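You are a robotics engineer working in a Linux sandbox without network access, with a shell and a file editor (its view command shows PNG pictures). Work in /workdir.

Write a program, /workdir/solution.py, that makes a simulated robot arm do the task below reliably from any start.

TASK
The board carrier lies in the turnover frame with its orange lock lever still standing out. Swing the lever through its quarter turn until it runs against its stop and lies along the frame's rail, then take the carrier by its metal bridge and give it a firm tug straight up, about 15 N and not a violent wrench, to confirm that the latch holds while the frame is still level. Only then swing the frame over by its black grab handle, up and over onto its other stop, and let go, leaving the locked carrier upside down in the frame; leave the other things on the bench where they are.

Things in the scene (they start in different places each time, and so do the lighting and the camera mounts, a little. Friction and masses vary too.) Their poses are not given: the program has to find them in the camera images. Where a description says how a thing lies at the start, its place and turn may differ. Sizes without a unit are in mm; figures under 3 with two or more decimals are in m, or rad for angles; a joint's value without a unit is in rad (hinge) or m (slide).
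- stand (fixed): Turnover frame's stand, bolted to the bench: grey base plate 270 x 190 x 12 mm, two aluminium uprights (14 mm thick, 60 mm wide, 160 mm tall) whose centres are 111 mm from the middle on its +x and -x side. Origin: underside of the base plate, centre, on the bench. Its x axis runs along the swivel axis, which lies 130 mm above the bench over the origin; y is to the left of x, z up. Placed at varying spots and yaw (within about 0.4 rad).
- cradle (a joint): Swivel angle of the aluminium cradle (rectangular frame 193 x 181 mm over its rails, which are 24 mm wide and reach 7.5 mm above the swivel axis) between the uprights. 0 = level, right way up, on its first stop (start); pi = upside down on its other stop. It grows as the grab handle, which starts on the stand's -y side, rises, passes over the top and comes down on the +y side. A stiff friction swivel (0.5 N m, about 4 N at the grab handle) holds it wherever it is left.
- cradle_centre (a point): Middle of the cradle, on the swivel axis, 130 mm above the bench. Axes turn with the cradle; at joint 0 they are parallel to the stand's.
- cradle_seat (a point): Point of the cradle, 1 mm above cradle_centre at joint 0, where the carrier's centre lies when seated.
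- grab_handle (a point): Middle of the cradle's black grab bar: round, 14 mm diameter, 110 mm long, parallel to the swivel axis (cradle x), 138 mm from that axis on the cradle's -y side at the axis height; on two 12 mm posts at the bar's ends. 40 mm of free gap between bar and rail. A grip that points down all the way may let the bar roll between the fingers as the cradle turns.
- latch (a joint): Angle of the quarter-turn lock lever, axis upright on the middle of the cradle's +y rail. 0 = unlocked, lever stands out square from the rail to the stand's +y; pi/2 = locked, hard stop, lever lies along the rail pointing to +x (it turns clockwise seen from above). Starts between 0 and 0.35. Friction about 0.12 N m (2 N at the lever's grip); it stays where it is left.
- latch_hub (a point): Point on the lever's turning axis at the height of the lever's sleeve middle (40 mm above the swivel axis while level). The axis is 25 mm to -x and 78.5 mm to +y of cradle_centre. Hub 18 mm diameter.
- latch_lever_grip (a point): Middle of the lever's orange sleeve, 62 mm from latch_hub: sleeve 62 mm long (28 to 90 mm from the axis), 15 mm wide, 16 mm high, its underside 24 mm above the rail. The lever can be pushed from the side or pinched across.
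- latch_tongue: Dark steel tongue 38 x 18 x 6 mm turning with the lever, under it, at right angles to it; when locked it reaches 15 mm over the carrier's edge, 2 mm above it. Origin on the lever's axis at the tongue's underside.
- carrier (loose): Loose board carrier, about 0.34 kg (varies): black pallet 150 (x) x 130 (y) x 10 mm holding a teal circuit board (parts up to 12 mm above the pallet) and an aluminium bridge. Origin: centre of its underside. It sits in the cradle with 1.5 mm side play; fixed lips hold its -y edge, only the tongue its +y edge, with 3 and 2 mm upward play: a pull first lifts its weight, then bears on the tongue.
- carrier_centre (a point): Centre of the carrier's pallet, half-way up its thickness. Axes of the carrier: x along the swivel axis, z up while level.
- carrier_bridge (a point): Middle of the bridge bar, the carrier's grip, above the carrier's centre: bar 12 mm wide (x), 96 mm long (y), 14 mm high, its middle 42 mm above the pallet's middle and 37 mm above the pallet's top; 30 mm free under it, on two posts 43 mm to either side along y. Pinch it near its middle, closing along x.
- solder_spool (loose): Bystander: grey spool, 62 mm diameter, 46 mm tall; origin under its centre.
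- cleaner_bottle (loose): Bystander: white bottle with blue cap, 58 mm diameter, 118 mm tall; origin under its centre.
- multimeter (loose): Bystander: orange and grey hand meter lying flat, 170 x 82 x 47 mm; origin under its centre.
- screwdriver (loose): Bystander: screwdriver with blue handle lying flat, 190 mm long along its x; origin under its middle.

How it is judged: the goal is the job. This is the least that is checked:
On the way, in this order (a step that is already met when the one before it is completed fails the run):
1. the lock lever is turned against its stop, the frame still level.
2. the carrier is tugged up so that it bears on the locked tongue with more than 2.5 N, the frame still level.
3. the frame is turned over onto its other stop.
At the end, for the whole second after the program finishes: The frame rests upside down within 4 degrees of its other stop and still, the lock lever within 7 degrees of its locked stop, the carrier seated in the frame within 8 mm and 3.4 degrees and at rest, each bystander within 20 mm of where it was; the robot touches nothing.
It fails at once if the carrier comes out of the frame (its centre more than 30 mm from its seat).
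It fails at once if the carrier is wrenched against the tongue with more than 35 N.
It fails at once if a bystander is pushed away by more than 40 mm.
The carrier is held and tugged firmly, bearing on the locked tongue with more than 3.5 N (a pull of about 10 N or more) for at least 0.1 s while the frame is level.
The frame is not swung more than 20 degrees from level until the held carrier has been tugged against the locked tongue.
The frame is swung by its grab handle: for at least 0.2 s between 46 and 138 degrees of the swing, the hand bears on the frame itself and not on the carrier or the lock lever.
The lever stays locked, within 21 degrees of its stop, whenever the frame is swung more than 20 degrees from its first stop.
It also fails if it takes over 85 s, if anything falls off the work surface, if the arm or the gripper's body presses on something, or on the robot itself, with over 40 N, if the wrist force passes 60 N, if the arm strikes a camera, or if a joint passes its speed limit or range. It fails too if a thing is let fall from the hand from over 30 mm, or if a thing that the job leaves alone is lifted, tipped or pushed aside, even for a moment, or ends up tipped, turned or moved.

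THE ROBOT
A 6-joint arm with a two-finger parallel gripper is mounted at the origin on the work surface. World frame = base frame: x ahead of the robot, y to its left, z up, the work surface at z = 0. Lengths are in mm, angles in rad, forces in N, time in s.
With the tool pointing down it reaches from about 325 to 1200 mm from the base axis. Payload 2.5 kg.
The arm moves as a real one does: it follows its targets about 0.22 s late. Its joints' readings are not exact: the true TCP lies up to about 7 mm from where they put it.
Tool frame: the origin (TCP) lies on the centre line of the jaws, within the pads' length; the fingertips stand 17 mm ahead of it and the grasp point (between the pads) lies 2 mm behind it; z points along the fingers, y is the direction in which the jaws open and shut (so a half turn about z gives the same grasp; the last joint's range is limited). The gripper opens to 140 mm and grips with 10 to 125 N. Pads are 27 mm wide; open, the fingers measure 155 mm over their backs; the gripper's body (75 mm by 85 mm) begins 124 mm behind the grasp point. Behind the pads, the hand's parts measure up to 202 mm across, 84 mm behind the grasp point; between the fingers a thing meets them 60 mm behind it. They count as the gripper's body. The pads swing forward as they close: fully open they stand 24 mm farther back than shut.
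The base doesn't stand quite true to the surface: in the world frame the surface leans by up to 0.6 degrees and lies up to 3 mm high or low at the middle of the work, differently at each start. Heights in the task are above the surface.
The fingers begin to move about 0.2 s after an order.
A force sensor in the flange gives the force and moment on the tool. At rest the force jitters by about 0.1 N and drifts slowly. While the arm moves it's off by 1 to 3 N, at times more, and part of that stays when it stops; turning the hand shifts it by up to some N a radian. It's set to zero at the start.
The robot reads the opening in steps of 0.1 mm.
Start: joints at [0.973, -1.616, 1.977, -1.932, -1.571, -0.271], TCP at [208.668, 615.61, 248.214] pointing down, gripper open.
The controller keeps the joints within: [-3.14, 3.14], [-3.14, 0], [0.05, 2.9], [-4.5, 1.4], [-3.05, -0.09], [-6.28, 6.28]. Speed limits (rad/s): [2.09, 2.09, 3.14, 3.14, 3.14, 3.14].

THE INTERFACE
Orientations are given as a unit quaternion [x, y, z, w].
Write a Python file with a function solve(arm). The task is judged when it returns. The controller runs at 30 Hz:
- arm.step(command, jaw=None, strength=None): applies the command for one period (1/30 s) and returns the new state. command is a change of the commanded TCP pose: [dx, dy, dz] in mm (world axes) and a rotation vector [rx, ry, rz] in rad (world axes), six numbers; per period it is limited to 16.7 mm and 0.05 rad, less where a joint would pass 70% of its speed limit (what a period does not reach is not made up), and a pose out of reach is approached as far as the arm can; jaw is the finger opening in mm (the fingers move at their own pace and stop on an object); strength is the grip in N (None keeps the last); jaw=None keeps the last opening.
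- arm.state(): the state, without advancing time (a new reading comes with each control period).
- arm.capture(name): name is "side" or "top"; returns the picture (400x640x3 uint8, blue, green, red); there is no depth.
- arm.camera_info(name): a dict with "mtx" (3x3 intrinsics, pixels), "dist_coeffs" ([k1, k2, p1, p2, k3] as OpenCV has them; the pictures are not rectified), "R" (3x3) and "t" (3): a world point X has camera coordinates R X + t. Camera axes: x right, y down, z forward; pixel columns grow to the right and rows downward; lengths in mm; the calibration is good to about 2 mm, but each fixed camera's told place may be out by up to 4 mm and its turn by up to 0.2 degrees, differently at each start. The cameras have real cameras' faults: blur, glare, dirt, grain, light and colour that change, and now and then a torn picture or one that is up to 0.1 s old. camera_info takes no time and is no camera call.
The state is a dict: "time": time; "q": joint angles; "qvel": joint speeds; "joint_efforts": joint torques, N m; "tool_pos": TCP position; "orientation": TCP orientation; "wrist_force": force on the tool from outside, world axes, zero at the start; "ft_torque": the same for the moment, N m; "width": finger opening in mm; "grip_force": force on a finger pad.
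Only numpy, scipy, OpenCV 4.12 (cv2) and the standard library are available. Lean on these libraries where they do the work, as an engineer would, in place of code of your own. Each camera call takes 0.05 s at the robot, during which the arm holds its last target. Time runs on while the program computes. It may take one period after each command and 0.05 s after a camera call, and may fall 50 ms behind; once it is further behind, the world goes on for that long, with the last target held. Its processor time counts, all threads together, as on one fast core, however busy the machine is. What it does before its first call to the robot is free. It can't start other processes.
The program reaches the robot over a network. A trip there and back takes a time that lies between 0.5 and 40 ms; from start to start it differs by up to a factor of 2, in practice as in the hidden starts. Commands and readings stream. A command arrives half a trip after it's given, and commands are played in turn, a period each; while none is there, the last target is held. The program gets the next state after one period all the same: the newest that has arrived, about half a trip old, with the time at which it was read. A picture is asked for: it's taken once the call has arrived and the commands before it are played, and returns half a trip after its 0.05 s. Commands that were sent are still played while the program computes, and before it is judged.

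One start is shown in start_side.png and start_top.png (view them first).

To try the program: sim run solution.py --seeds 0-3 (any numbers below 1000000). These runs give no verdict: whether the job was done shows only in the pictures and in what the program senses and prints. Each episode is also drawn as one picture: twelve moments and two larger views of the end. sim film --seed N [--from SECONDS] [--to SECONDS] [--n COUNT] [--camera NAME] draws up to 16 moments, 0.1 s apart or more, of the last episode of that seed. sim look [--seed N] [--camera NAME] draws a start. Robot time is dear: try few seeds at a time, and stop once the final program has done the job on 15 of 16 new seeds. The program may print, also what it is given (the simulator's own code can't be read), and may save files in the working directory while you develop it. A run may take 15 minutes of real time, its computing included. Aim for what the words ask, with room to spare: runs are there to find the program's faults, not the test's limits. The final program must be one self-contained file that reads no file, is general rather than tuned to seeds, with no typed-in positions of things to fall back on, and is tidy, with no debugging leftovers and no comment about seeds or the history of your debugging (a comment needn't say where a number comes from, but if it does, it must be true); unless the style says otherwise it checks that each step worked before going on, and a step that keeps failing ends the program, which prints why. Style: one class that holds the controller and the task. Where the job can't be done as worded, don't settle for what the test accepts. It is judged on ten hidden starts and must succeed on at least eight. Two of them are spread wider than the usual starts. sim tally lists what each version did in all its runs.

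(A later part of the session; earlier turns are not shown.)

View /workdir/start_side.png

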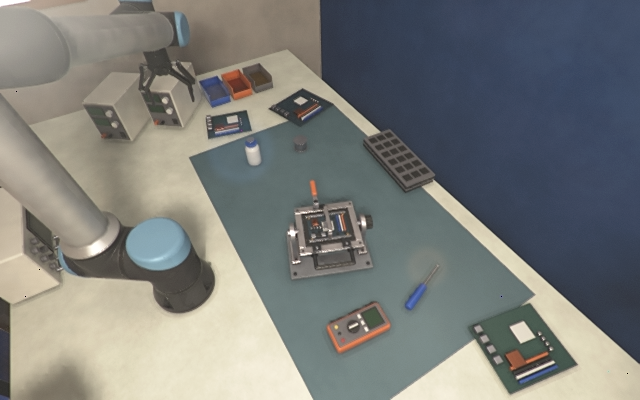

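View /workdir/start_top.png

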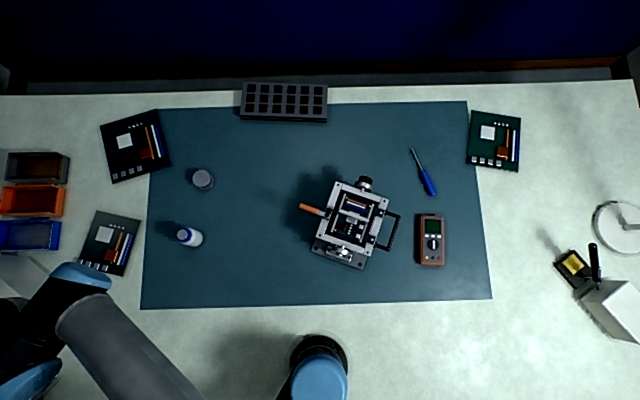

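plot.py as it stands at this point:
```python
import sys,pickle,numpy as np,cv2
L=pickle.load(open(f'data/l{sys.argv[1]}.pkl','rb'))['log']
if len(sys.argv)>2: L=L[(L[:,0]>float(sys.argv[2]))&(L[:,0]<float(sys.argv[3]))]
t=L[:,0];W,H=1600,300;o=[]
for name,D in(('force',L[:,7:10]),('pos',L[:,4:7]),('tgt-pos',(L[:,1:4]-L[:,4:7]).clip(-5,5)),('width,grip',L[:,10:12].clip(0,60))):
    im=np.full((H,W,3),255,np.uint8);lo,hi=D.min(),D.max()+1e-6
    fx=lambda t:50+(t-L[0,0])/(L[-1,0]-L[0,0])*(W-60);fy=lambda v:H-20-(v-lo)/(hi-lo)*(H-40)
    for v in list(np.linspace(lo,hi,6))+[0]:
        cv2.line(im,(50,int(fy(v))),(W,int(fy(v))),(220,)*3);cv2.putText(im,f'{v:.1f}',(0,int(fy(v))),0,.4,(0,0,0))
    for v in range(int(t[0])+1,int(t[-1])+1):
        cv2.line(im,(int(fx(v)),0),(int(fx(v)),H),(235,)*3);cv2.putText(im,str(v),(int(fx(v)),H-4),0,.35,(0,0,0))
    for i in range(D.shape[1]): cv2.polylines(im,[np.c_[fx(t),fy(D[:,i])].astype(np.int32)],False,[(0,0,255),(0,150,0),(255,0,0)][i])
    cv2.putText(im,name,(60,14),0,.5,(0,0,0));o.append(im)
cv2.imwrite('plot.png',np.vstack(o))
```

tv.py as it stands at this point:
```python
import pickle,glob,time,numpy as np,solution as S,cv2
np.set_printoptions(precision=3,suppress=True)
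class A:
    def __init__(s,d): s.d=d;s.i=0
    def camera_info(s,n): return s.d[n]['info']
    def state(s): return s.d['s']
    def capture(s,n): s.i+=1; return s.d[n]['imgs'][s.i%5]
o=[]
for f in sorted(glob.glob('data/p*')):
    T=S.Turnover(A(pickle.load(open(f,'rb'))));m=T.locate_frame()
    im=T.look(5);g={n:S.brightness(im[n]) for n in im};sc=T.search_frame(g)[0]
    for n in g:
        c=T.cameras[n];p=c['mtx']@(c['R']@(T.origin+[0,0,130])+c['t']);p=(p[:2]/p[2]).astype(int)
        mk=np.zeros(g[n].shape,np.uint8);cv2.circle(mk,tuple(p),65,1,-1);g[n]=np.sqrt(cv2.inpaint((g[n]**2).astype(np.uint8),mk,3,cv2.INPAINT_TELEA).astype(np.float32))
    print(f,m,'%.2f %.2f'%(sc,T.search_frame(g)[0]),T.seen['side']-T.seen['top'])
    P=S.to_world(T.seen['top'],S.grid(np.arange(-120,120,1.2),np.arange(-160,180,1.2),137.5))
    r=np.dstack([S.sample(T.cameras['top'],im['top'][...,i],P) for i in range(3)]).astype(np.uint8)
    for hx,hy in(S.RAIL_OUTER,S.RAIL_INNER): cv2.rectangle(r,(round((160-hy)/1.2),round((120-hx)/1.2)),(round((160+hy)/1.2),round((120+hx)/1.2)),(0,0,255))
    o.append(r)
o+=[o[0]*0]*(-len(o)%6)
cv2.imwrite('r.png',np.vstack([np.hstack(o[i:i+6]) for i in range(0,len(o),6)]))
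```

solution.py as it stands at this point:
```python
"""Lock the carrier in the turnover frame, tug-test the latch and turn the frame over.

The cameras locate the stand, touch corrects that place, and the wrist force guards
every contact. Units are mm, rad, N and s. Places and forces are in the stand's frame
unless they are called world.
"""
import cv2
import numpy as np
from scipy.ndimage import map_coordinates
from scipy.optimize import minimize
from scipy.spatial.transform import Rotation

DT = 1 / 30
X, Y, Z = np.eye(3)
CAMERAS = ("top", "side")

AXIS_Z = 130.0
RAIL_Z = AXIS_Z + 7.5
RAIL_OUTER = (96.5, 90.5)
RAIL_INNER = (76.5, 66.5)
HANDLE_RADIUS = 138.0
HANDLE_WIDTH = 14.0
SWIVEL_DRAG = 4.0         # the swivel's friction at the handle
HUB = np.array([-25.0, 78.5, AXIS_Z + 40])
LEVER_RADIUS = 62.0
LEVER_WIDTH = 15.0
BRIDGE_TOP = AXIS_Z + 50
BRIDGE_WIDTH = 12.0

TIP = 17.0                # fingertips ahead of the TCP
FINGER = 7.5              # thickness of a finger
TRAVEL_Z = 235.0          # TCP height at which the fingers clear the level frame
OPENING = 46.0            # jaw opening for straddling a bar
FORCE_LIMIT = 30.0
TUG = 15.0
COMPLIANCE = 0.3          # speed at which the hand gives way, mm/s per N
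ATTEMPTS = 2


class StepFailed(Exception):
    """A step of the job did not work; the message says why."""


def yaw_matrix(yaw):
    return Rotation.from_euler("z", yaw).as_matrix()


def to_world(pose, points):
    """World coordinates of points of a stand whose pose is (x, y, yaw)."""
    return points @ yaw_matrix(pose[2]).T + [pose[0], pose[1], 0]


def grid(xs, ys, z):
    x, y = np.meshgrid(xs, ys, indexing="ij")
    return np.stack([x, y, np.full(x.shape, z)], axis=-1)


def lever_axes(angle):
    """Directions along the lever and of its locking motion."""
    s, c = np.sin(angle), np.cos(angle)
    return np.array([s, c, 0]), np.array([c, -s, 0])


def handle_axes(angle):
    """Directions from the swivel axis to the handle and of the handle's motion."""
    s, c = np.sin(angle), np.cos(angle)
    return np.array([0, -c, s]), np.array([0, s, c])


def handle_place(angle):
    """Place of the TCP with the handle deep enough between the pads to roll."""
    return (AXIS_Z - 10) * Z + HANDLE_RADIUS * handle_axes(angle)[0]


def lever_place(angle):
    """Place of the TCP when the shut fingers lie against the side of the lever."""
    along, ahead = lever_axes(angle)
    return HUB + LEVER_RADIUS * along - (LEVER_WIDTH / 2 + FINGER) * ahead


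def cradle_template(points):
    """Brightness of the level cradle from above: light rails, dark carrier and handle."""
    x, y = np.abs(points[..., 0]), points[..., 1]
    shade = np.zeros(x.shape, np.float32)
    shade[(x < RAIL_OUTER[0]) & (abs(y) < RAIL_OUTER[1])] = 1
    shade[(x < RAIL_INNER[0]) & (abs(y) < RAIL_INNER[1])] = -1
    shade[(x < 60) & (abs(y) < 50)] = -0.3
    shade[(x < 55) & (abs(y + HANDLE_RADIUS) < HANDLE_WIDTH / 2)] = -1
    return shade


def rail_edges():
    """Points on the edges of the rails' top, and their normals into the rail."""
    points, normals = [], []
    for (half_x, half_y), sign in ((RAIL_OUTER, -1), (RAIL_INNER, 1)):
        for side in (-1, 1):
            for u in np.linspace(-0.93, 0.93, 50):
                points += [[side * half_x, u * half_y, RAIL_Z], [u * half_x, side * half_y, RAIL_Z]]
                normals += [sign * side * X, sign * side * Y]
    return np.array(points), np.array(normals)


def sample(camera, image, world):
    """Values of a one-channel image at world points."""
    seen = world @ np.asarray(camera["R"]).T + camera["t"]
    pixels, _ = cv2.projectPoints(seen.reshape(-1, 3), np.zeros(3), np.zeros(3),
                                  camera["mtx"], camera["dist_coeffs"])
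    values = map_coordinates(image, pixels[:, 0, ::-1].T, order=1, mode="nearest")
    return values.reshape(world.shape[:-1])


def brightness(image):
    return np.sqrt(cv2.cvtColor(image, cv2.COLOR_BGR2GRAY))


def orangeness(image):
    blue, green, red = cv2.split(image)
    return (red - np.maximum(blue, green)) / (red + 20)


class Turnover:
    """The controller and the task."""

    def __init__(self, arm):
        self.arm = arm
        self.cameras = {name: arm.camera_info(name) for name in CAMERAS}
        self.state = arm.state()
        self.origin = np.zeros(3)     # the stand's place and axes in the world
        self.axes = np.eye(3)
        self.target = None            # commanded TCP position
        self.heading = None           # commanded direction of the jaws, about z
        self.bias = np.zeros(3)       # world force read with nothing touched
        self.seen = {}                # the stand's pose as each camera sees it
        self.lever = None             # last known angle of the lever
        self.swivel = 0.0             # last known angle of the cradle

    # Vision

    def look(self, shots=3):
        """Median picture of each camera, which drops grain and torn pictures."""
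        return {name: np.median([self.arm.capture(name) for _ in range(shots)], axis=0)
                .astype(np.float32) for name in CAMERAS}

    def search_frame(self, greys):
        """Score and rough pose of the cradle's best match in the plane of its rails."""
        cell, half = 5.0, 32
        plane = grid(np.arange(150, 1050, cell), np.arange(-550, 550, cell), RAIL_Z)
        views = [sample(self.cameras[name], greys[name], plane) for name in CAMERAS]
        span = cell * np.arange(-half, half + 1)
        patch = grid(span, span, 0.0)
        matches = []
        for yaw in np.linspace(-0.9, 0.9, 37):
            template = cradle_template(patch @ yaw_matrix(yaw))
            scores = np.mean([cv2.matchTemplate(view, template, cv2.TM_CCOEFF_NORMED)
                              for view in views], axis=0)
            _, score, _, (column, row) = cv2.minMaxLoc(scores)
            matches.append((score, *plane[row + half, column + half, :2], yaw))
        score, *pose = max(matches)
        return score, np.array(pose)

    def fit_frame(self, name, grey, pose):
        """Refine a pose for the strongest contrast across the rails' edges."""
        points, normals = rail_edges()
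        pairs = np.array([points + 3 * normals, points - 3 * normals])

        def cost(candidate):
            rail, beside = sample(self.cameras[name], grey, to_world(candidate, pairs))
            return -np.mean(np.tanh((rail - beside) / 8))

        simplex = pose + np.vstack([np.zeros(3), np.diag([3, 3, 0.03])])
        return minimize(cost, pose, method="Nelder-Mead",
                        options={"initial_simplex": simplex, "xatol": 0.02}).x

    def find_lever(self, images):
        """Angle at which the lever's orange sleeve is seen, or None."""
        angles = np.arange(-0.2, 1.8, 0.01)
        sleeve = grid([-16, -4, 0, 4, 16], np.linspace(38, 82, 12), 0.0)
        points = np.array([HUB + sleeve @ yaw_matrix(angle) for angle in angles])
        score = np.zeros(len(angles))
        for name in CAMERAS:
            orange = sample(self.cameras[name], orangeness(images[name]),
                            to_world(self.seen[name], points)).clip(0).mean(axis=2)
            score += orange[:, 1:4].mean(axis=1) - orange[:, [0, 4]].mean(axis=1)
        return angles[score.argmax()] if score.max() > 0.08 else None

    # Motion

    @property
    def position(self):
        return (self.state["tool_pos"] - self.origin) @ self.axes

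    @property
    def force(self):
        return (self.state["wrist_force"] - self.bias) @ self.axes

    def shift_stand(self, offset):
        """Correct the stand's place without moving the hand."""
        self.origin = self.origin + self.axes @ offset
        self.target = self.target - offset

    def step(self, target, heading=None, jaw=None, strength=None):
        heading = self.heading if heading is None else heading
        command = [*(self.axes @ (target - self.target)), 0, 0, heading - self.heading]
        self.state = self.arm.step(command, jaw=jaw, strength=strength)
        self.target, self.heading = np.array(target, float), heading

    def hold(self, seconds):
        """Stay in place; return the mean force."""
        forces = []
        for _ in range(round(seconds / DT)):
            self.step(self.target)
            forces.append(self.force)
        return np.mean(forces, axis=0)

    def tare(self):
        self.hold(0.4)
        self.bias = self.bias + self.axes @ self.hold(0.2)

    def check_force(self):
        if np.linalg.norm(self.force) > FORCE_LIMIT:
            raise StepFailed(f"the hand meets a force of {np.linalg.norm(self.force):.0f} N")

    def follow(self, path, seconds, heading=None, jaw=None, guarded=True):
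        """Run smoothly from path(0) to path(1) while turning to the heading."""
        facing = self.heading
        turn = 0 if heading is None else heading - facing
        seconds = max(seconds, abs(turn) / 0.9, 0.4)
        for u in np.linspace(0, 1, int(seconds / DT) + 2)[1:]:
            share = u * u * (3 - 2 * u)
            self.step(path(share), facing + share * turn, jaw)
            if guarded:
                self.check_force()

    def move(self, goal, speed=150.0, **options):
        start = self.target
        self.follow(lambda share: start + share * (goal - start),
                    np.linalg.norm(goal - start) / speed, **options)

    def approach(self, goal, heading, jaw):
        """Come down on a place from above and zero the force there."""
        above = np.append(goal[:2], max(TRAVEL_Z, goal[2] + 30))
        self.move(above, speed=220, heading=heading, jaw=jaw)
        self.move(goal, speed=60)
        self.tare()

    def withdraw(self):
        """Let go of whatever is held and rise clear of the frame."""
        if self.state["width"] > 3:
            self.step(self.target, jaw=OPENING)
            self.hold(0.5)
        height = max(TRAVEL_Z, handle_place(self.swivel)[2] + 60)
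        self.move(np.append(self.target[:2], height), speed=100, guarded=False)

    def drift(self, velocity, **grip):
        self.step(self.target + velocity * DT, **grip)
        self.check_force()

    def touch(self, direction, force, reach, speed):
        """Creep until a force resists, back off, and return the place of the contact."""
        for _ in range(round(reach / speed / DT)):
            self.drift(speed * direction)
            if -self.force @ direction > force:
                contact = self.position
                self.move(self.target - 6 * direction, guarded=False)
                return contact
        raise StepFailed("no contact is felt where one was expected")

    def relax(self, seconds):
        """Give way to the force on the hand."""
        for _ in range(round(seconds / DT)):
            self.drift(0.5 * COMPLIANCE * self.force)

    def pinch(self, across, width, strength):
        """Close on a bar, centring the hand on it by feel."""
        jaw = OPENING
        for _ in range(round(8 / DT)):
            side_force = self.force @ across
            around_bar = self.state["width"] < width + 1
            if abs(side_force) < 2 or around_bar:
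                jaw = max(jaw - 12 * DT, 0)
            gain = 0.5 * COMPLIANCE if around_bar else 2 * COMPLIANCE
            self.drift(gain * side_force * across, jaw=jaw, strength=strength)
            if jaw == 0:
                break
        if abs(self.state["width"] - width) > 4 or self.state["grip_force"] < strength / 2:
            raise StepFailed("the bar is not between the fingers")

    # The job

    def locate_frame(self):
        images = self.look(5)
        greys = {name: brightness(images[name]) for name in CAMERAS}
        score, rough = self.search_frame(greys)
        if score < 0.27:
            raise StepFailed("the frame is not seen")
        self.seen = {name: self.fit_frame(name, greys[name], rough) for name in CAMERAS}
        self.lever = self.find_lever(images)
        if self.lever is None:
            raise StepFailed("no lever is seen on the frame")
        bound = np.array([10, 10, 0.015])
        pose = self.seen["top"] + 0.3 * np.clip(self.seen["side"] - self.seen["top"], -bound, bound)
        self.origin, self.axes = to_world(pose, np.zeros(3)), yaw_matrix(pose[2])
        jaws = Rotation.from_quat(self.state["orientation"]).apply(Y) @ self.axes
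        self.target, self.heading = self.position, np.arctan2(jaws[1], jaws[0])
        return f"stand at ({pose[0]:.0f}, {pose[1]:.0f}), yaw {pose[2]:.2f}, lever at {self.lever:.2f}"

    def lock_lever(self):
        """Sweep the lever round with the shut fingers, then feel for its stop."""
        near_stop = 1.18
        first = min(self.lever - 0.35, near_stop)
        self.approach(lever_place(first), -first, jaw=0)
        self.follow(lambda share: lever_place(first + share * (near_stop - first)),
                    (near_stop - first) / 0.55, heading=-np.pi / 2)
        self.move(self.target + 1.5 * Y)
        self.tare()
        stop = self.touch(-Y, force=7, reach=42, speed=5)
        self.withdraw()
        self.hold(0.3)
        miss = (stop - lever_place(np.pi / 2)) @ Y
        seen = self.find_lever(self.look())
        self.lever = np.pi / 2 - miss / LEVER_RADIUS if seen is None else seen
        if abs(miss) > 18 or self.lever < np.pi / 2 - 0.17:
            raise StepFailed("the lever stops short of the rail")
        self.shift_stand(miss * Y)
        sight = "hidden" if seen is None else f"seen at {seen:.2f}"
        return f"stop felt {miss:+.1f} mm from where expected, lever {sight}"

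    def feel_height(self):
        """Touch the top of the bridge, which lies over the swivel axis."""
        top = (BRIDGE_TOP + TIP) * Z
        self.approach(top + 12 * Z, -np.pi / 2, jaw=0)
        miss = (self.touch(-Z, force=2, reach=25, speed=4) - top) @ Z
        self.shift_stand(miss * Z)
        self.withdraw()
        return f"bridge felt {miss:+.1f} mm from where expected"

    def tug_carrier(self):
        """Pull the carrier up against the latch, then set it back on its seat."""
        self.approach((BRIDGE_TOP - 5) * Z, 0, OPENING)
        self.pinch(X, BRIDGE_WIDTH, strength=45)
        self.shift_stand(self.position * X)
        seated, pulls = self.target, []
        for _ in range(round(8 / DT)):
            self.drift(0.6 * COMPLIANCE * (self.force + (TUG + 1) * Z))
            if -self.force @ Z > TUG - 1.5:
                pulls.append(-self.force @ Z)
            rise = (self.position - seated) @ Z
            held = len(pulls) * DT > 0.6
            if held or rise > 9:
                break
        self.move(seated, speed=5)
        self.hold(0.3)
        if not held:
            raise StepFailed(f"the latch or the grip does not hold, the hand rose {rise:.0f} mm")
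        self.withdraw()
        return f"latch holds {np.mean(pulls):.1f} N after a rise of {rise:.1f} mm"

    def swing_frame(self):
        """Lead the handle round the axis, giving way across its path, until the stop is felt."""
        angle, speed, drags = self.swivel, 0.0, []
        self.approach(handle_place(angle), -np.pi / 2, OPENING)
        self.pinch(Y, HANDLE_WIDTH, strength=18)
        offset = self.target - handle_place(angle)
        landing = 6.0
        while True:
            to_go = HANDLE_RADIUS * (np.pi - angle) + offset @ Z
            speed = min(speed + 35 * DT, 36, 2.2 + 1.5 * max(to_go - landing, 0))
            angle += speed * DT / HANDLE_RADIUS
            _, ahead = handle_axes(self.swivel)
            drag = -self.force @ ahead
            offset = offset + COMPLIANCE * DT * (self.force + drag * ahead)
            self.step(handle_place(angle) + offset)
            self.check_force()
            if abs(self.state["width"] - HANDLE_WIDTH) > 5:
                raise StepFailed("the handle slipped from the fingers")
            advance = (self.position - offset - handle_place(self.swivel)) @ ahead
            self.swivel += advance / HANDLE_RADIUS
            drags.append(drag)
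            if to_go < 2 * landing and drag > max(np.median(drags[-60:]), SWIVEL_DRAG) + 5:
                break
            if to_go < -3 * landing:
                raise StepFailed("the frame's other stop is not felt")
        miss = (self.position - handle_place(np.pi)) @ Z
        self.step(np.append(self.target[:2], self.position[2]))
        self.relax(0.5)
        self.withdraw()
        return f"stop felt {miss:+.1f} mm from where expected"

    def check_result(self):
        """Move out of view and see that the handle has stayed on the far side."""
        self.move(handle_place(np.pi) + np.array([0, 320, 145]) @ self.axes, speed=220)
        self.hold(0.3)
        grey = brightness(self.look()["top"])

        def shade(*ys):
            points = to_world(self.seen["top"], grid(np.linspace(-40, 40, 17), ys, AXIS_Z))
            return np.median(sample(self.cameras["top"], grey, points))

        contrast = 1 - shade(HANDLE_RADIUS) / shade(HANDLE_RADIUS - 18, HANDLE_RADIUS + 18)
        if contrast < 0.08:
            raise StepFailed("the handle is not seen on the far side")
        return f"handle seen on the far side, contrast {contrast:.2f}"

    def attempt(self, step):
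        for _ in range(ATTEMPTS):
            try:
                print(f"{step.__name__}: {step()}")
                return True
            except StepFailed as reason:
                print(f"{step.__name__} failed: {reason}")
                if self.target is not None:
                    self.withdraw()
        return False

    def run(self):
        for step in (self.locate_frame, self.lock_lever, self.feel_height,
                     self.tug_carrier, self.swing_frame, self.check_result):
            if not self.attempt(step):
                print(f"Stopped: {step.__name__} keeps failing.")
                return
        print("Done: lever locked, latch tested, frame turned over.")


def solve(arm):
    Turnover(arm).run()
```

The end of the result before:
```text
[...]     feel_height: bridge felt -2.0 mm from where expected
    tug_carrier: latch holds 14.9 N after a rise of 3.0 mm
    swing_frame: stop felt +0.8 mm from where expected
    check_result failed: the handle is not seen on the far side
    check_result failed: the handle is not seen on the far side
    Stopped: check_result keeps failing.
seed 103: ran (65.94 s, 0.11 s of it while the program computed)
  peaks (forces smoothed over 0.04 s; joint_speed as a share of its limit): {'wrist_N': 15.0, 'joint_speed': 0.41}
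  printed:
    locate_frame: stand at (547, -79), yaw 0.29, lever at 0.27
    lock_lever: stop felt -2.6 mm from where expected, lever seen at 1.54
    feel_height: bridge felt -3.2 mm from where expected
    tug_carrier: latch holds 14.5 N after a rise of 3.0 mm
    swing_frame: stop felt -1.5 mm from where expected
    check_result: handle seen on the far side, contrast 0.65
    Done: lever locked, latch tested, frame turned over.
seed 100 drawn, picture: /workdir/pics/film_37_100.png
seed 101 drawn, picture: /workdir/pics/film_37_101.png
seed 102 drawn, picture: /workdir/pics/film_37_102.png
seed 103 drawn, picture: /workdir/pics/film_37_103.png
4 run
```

```bash
cd /workdir; ls data/l* > before; cat solution.py wrap.txt > dev.py; sim run dev.py --seeds 102 | tee out; k=$(grep -oP 'log \K\d+' out); python3 plot.py $k; python3 - $k <<'E'
import sys,pickle,numpy as np,cv2,solution as S
d=pickle.load(open(f'data/l{sys.argv[1]}.pkl','rb'));print(d['pose'])
rows=[]
for n in S.CAMERAS:
    o=[]
    for im in d['ims'][:3]:
        P=S.to_world(d['pose'][n],S.grid(np.arange(-160,160,.8),np.arange(-200,220,.8),137.5))
        r=np.dstack([S.sample(d['cams'][n],im[n][...,i],P) for i in range(3)]).astype(np.uint8)
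        for hx,hy in(S.RAIL_OUTER,S.RAIL_INNER): cv2.rectangle(r,(round((200-hy)/.8),round((160-hx)/.8)),(round((200+hy)/.8),round((160+hx)/.8)),(0,0,255))
        o.append(r)
    rows.append(np.hstack(o))
cv2.imwrite('r.png',np.vstack(rows))
E
```

View /workdir/r.png

View /workdir/plot.png

```text
seed 102: ran (66.97 s, 0.1 s of it while the program computed)
  peaks (forces smoothed over 0.04 s; joint_speed as a share of its limit): {'wrist_N': 21.07, 'joint_speed': 0.41}
  printed:
    locate_frame: stand at (518, 132), yaw -0.16, lever at 0.40
    lock_lever: stop felt -1.7 mm from where expected, lever seen at 1.79
    feel_height: bridge felt -2.0 mm from where expected
    tug_carrier: latch holds 14.9 N after a rise of 3.0 mm
    swing_frame: stop felt +0.8 mm from where expected
    check_result failed: the handle is not seen on the far side
    check_result failed: the handle is not seen on the far side
    Stopped: check_result keeps failing.
    log 13312
seed 102 drawn, picture: /workdir/pics/film_38_102.png
1 run
{'top': array([ 5.18399152e+02,  1.29934820e+02, -1.62702372e-01]), 'side': array([ 5.17218206e+02,  1.38169223e+02, -1.62583304e-01])}
```

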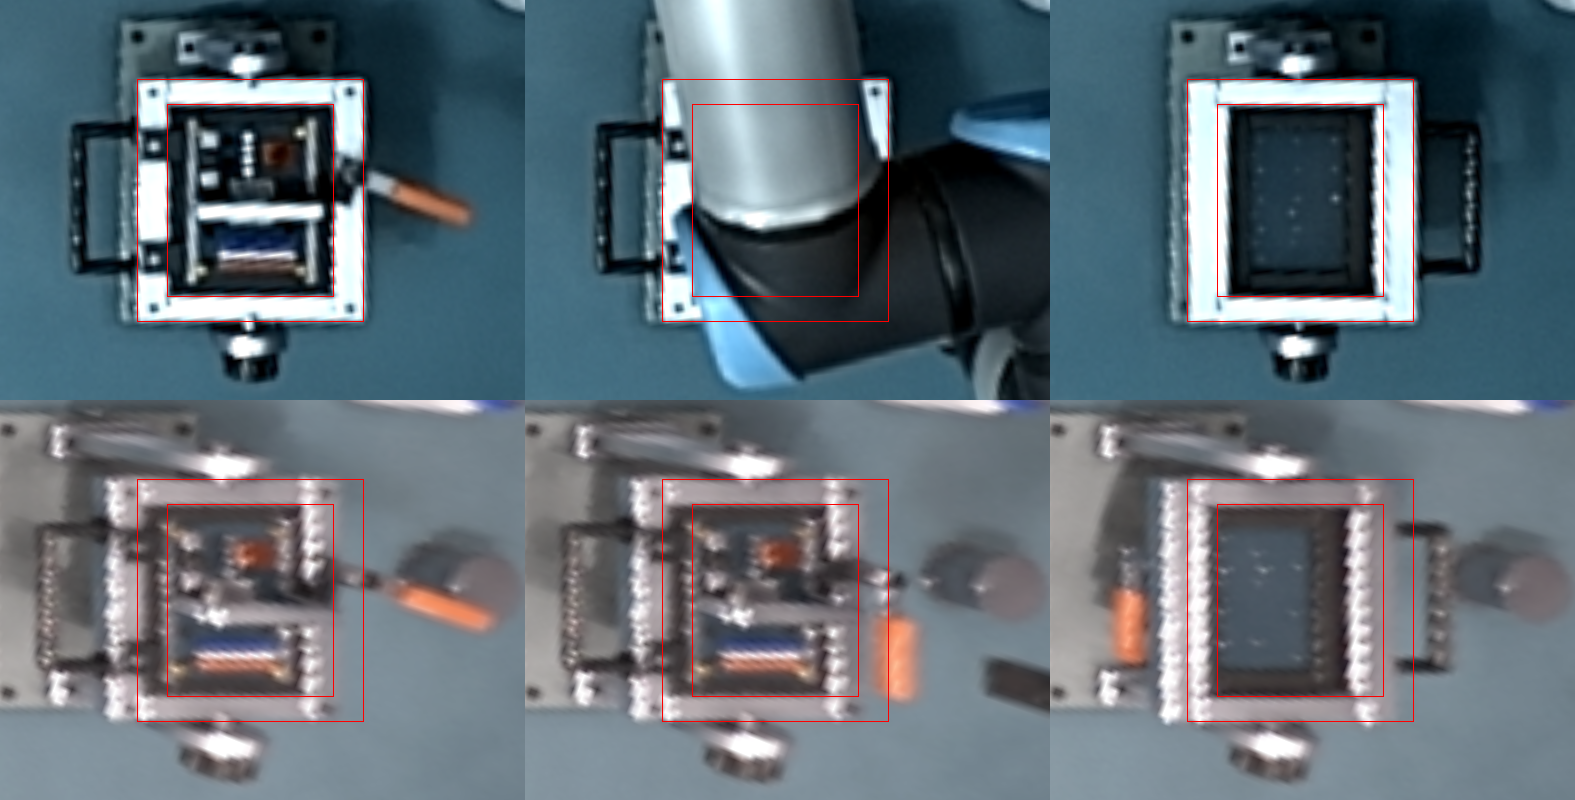

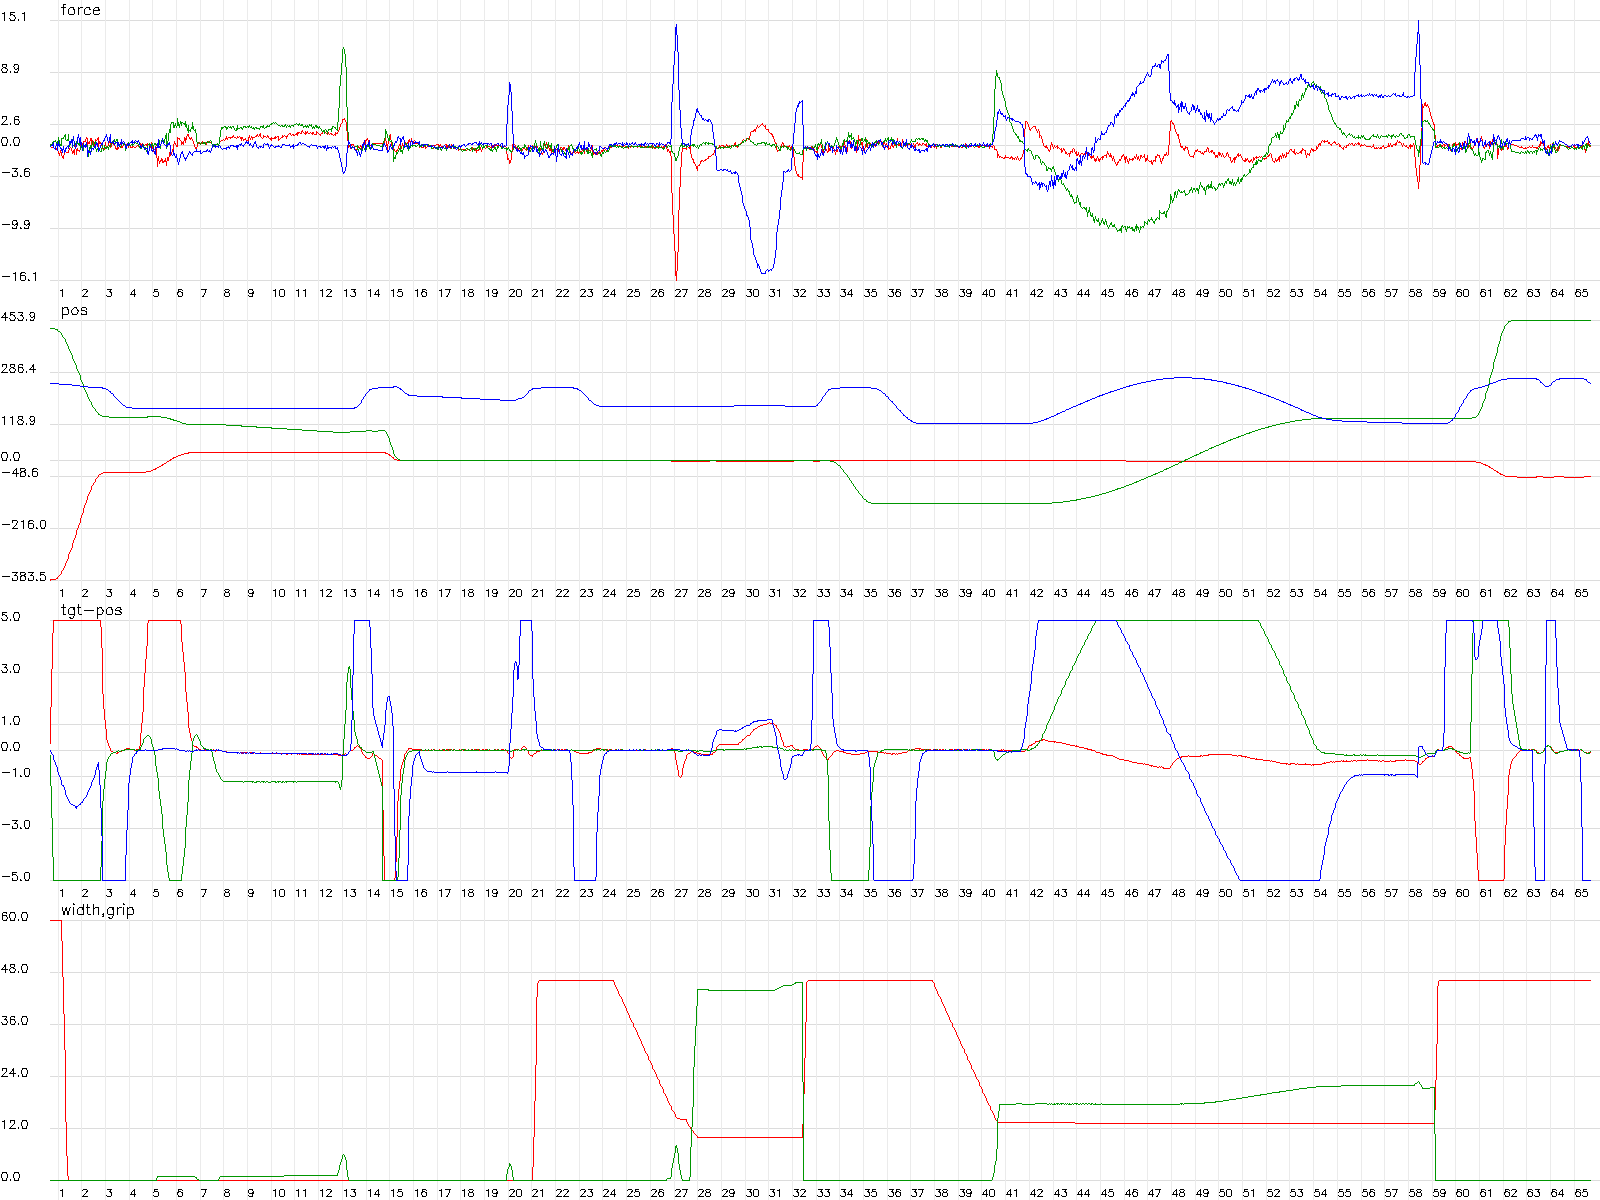

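```bash
cd /workdir; python3 - <<'E'
s=open('solution.py').read()
def rep(a,b):
    global s
    assert s.count(a)==1,a
    s=s.replace(a,b)
rep('''    def fit_frame(self, name, grey, pose):
        """Refine a pose for the strongest contrast across the rails' edges."""''','''    def fit_frame(self, grey, pose):
        """Refine a pose for the strongest contrast across the rails' edges in the top view."""''')
rep("sample(self.cameras[name], grey, to_world(candidate",'sample(self.cameras["top"], grey, to_world(candidate')
rep('''    # Motion
''','''    def sleeve_centre(self, name, image):
        """World centre of the orange patch that a camera sees around the lever."""
        window = grid(np.arange(-30, 31, 2), np.arange(9, 110, 2), 0.0)
        points = to_world(self.seen[name], HUB + window @ yaw_matrix(self.lever))
        orange = sample(self.cameras[name], orangeness(image), points)
        return points[orange >= (np.median(orange) + np.percentile(orange, 97)) / 2].mean(axis=0)

    def handle_contrast(self, image):
        """How much darker than its surroundings the top view is where the turned handle lies."""
        across = HANDLE_RADIUS + np.array([-20, -6, -3, 0, 3, 6, 20])
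        points = to_world(self.seen["top"], grid(np.linspace(-45, 45, 19), across, AXIS_Z))
        shade = np.median(sample(self.cameras["top"], brightness(image), points), axis=0) + 1
        return 1 - shade[1:-1].min() / shade[[0, -1]].min()

    # Motion
''')
rep('''        self.seen = {name: self.fit_frame(name, greys[name], rough) for name in CAMERAS}
''','''        top = self.fit_frame(greys["top"], rough)
        self.seen = {"top": top, "side": top}
''')
a=s.index("        bound = np");b=s.index("        self.origin, self.axes = to_world")
s=s[:a]+'''        gap = self.sleeve_centre("side", images["side"]) - self.sleeve_centre("top", images["top"])
        self.seen["side"] = top + [gap[0], gap[1], 0]
        self.lever = self.find_lever(images) or self.lever
        pose = 0.7 * top + 0.3 * self.seen["side"]
'''+s[b:]
a=s.index('        grey = brightness(self.look()["top"])');b=s.index("        if contrast <")
s=s[:a]+'        contrast = self.handle_contrast(self.look()["top"])\n'+s[b:]
rep("height = max(TRAVEL_Z, handle_place(self.swivel)[2] + 60)","height = max(TRAVEL_Z, handle_place(self.swivel)[2] + 60, self.target[2])")
rep('''            around_bar = self.state["width"] < width + 1
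            if abs(side_force) < 2 or around_bar:
                jaw = max(jaw - 12 * DT, 0)
            gain = 0.5 * COMPLIANCE if around_bar else 2 * COMPLIANCE
''','''            if self.state["width"] > width:
                closing, gain = max(10 - 5 * abs(side_force), 1), 2.5 * COMPLIANCE
            else:
                closing, gain = 15, 0.5 * COMPLIANCE
            jaw = max(jaw - closing * DT, 0)
''')
rep('''        jaw = OPENING
        for _ in range(round(8 / DT)):''','''        jaw = opening
        for _ in range(round(10 / DT)):''')
rep("def pinch(self, across, width, strength):","def pinch(self, across, width, opening, strength):")
rep('"""Close on a bar, centring','"""Close slowly from an opening onto a bar, centring')
rep("self.pinch(X, BRIDGE_WIDTH, strength","self.pinch(X, BRIDGE_WIDTH, opening=40, strength")
rep("self.pinch(Y, HANDLE_WIDTH, strength","self.pinch(Y, HANDLE_WIDTH, opening=32, strength")
open('solution.py','w').write(s)
E
python3 tv.py; python3 - <<'E'
import glob,pickle,numpy as np,solution as S
np.set_printoptions(precision=2,suppress=True)
st=pickle.load(open('data/p80465.pkl','rb'))['s']
class A:
    def __init__(s,c): s.c=c
    def camera_info(s,n): return s.c[n]
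    def state(s): return st
    def capture(s,n): return s.im[n]
for f in glob.glob('data/l*'):
    d=pickle.load(open(f,'rb'));a=A(d['cams']);a.im=d['ims'][0];T=S.Turnover(a);m=T.locate_frame()
    c0=T.handle_contrast(T.look()['top']);a.im=d['ims'][1];l=T.find_lever(T.look());a.im=d['ims'][-1]
    print(f,m,T.seen['side']-T.seen['top'],'locked',round(l,2),'handle before/after',c0,T.handle_contrast(T.look()['top']) if len(d['ims'])>2 else None)
o=[]
for f in glob.glob('data/p*'):
    d=pickle.load(open(f,'rb'));a=A({n:d[n]['info'] for n in S.CAMERAS});a.im={n:np.median(d[n]['imgs'],0) for n in S.CAMERAS};T=S.Turnover(a);T.locate_frame()
    im=T.look()['top'];n=T.handle_contrast(im);T.seen['top']=T.seen['top']+[0,0,np.pi];o.append((n,T.handle_contrast(im)))
print(np.sort(o,0).T)
E
```

```text
data/p1373.pkl stand at (445, -47), yaw -0.14, lever at 0.07 0.45 0.16 [-5.747  5.18   0.   ]
data/p16075.pkl stand at (591, 112), yaw -0.19, lever at 0.32 0.48 0.15 [-4.872  2.871  0.   ]
data/p1704.pkl stand at (525, -66), yaw 0.17, lever at 0.24 0.55 0.16 [2.16  6.017 0.   ]
data/p1892.pkl stand at (619, 11), yaw 0.00, lever at 0.24 0.43 0.22 [ 2.152 -6.264  0.   ]
data/p20766.pkl stand at (583, 113), yaw -0.26, lever at 0.30 0.49 0.15 [-6.336  6.573  0.   ]
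data/p23676.pkl stand at (544, -15), yaw 0.36, lever at 0.20 0.44 0.15 [ 1.915 -6.972  0.   ]
data/p27617.pkl stand at (619, -71), yaw -0.17, lever at 0.02 0.48 0.22 [1.188 3.532 0.   ]
data/p42981.pkl stand at (605, 4), yaw -0.33, lever at 0.09 0.47 0.18 [-0.54   8.149  0.   ]
data/p45477.pkl stand at (466, 20), yaw -0.19, lever at -0.01 0.46 0.18 [-0.141  1.875  0.   ]
data/p50542.pkl stand at (547, -69), yaw 0.12, lever at 0.01 0.45 0.16 [-2.808  3.569  0.   ]
data/p65483.pkl stand at (633, 82), yaw 0.29, lever at 0.14 0.42 0.17 [-0.81  -1.767  0.   ]
data/p66454.pkl stand at (602, 28), yaw -0.12, lever at 0.02 0.48 0.17 [2.002 5.87  0.   ]
data/p70532.pkl stand at (616, 107), yaw -0.34, lever at 0.31 0.55 0.16 [-0.788  5.401  0.   ]
data/p7472.pkl stand at (544, -22), yaw -0.35, lever at 0.10 0.55 0.19 [1.581 2.48  0.   ]
data/p76556.pkl stand at (640, -55), yaw -0.33, lever at 0.33 0.40 0.18 [-7.291 -5.005  0.   ]
data/p77413.pkl stand at (546, 40), yaw 0.02, lever at 0.25 0.53 0.16 [-0.415  5.181  0.   ]
data/p80465.pkl stand at (602, -63), yaw -0.39, lever at 0.21 0.49 0.16 [-4.757  2.214  0.   ]
data/p80546.pkl stand at (526, 43), yaw -0.28, lever at 0.19 0.48 0.18 [-1.391 11.745  0.   ]
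data/p82768.pkl stand at (493, -51), yaw -0.37, lever at 0.38 0.41 0.13 [9.154 9.29  0.   ]
data/p85341.pkl stand at (536, -21), yaw -0.37, lever at 0.17 0.56 0.15 [2.759 1.432 0.   ]
data/p85448.pkl stand at (496, 17), yaw -0.36, lever at 0.15 0.46 0.15 [-2.257 -0.627  0.   ]
data/p90111.pkl stand at (570, -193), yaw -0.10, lever at 0.02 0.50 0.17 [6.618 5.053 0.   ]
data/p90367.pkl stand at (645, 20), yaw -0.31, lever at 0.23 0.43 0.20 [-7.657  4.246  0.   ]
data/p91420.pkl stand at (503, 130), yaw -0.34, lever at 0.17 0.47 0.18 [ 1.22  10.575  0.   ]
data/p93336.pkl stand at (467, -143), yaw 0.06, lever at 0.25 0.45 0.17 [-3.39   1.311  0.   ]
data/p97780.pkl stand at (535, 67), yaw -0.11, lever at 0.27 0.52 0.17 [4.577 2.15  0.   ]
data/l93336.pkl stand at (467, -143), yaw 0.06, lever at 0.25 [-3.39  1.31  0.  ] locked 1.63 handle before/after -0.031665683 0.79940426
data/l13312.pkl stand at (518, 129), yaw -0.16, lever at 0.34 [-2.78 -3.97  0.  ] locked 1.78 handle before/after 0.020152211 0.53347075
data/l70532.pkl stand at (616, 107), yaw -0.34, lever at 0.31 [-0.79  5.4   0.  ] locked 1.61 handle before/after -0.10127115 0.5445361
data/l27617.pkl stand at (619, -71), yaw -0.17, lever at 0.02 [1.19 3.53 0.  ] locked 1.63 handle before/after -0.007234454 0.66548723
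data/l80465.pkl stand at (602, -63), yaw -0.39, lever at 0.21 [-4.76  2.21  0.  ] locked 1.6 handle before/after -0.032377005 None
data/l23676.pkl stand at (544, -15), yaw 0.36, lever at 0.20 [ 1.91 -6.97  0.  ] locked 1.63 handle before/after -0.034986615 None
[[-0.1  -0.08 -0.06 -0.05 -0.04 -0.04 -0.03 -0.03 -0.03 -0.02 -0.02 -0.02
  -0.02 -0.02 -0.01 -0.01 -0.01 -0.01 -0.01 -0.   -0.   -0.    0.    0.01
   0.01  0.02]
 [ 0.21  0.38  0.41  0.44  0.45  0.49  0.5   0.54  0.54  0.58  0.6   0.63
   0.64  0.65  0.65  0.67  0.68  0.68  0.71  0.71  0.73  0.76  0.76  0.81
   0.82  0.87]]
```

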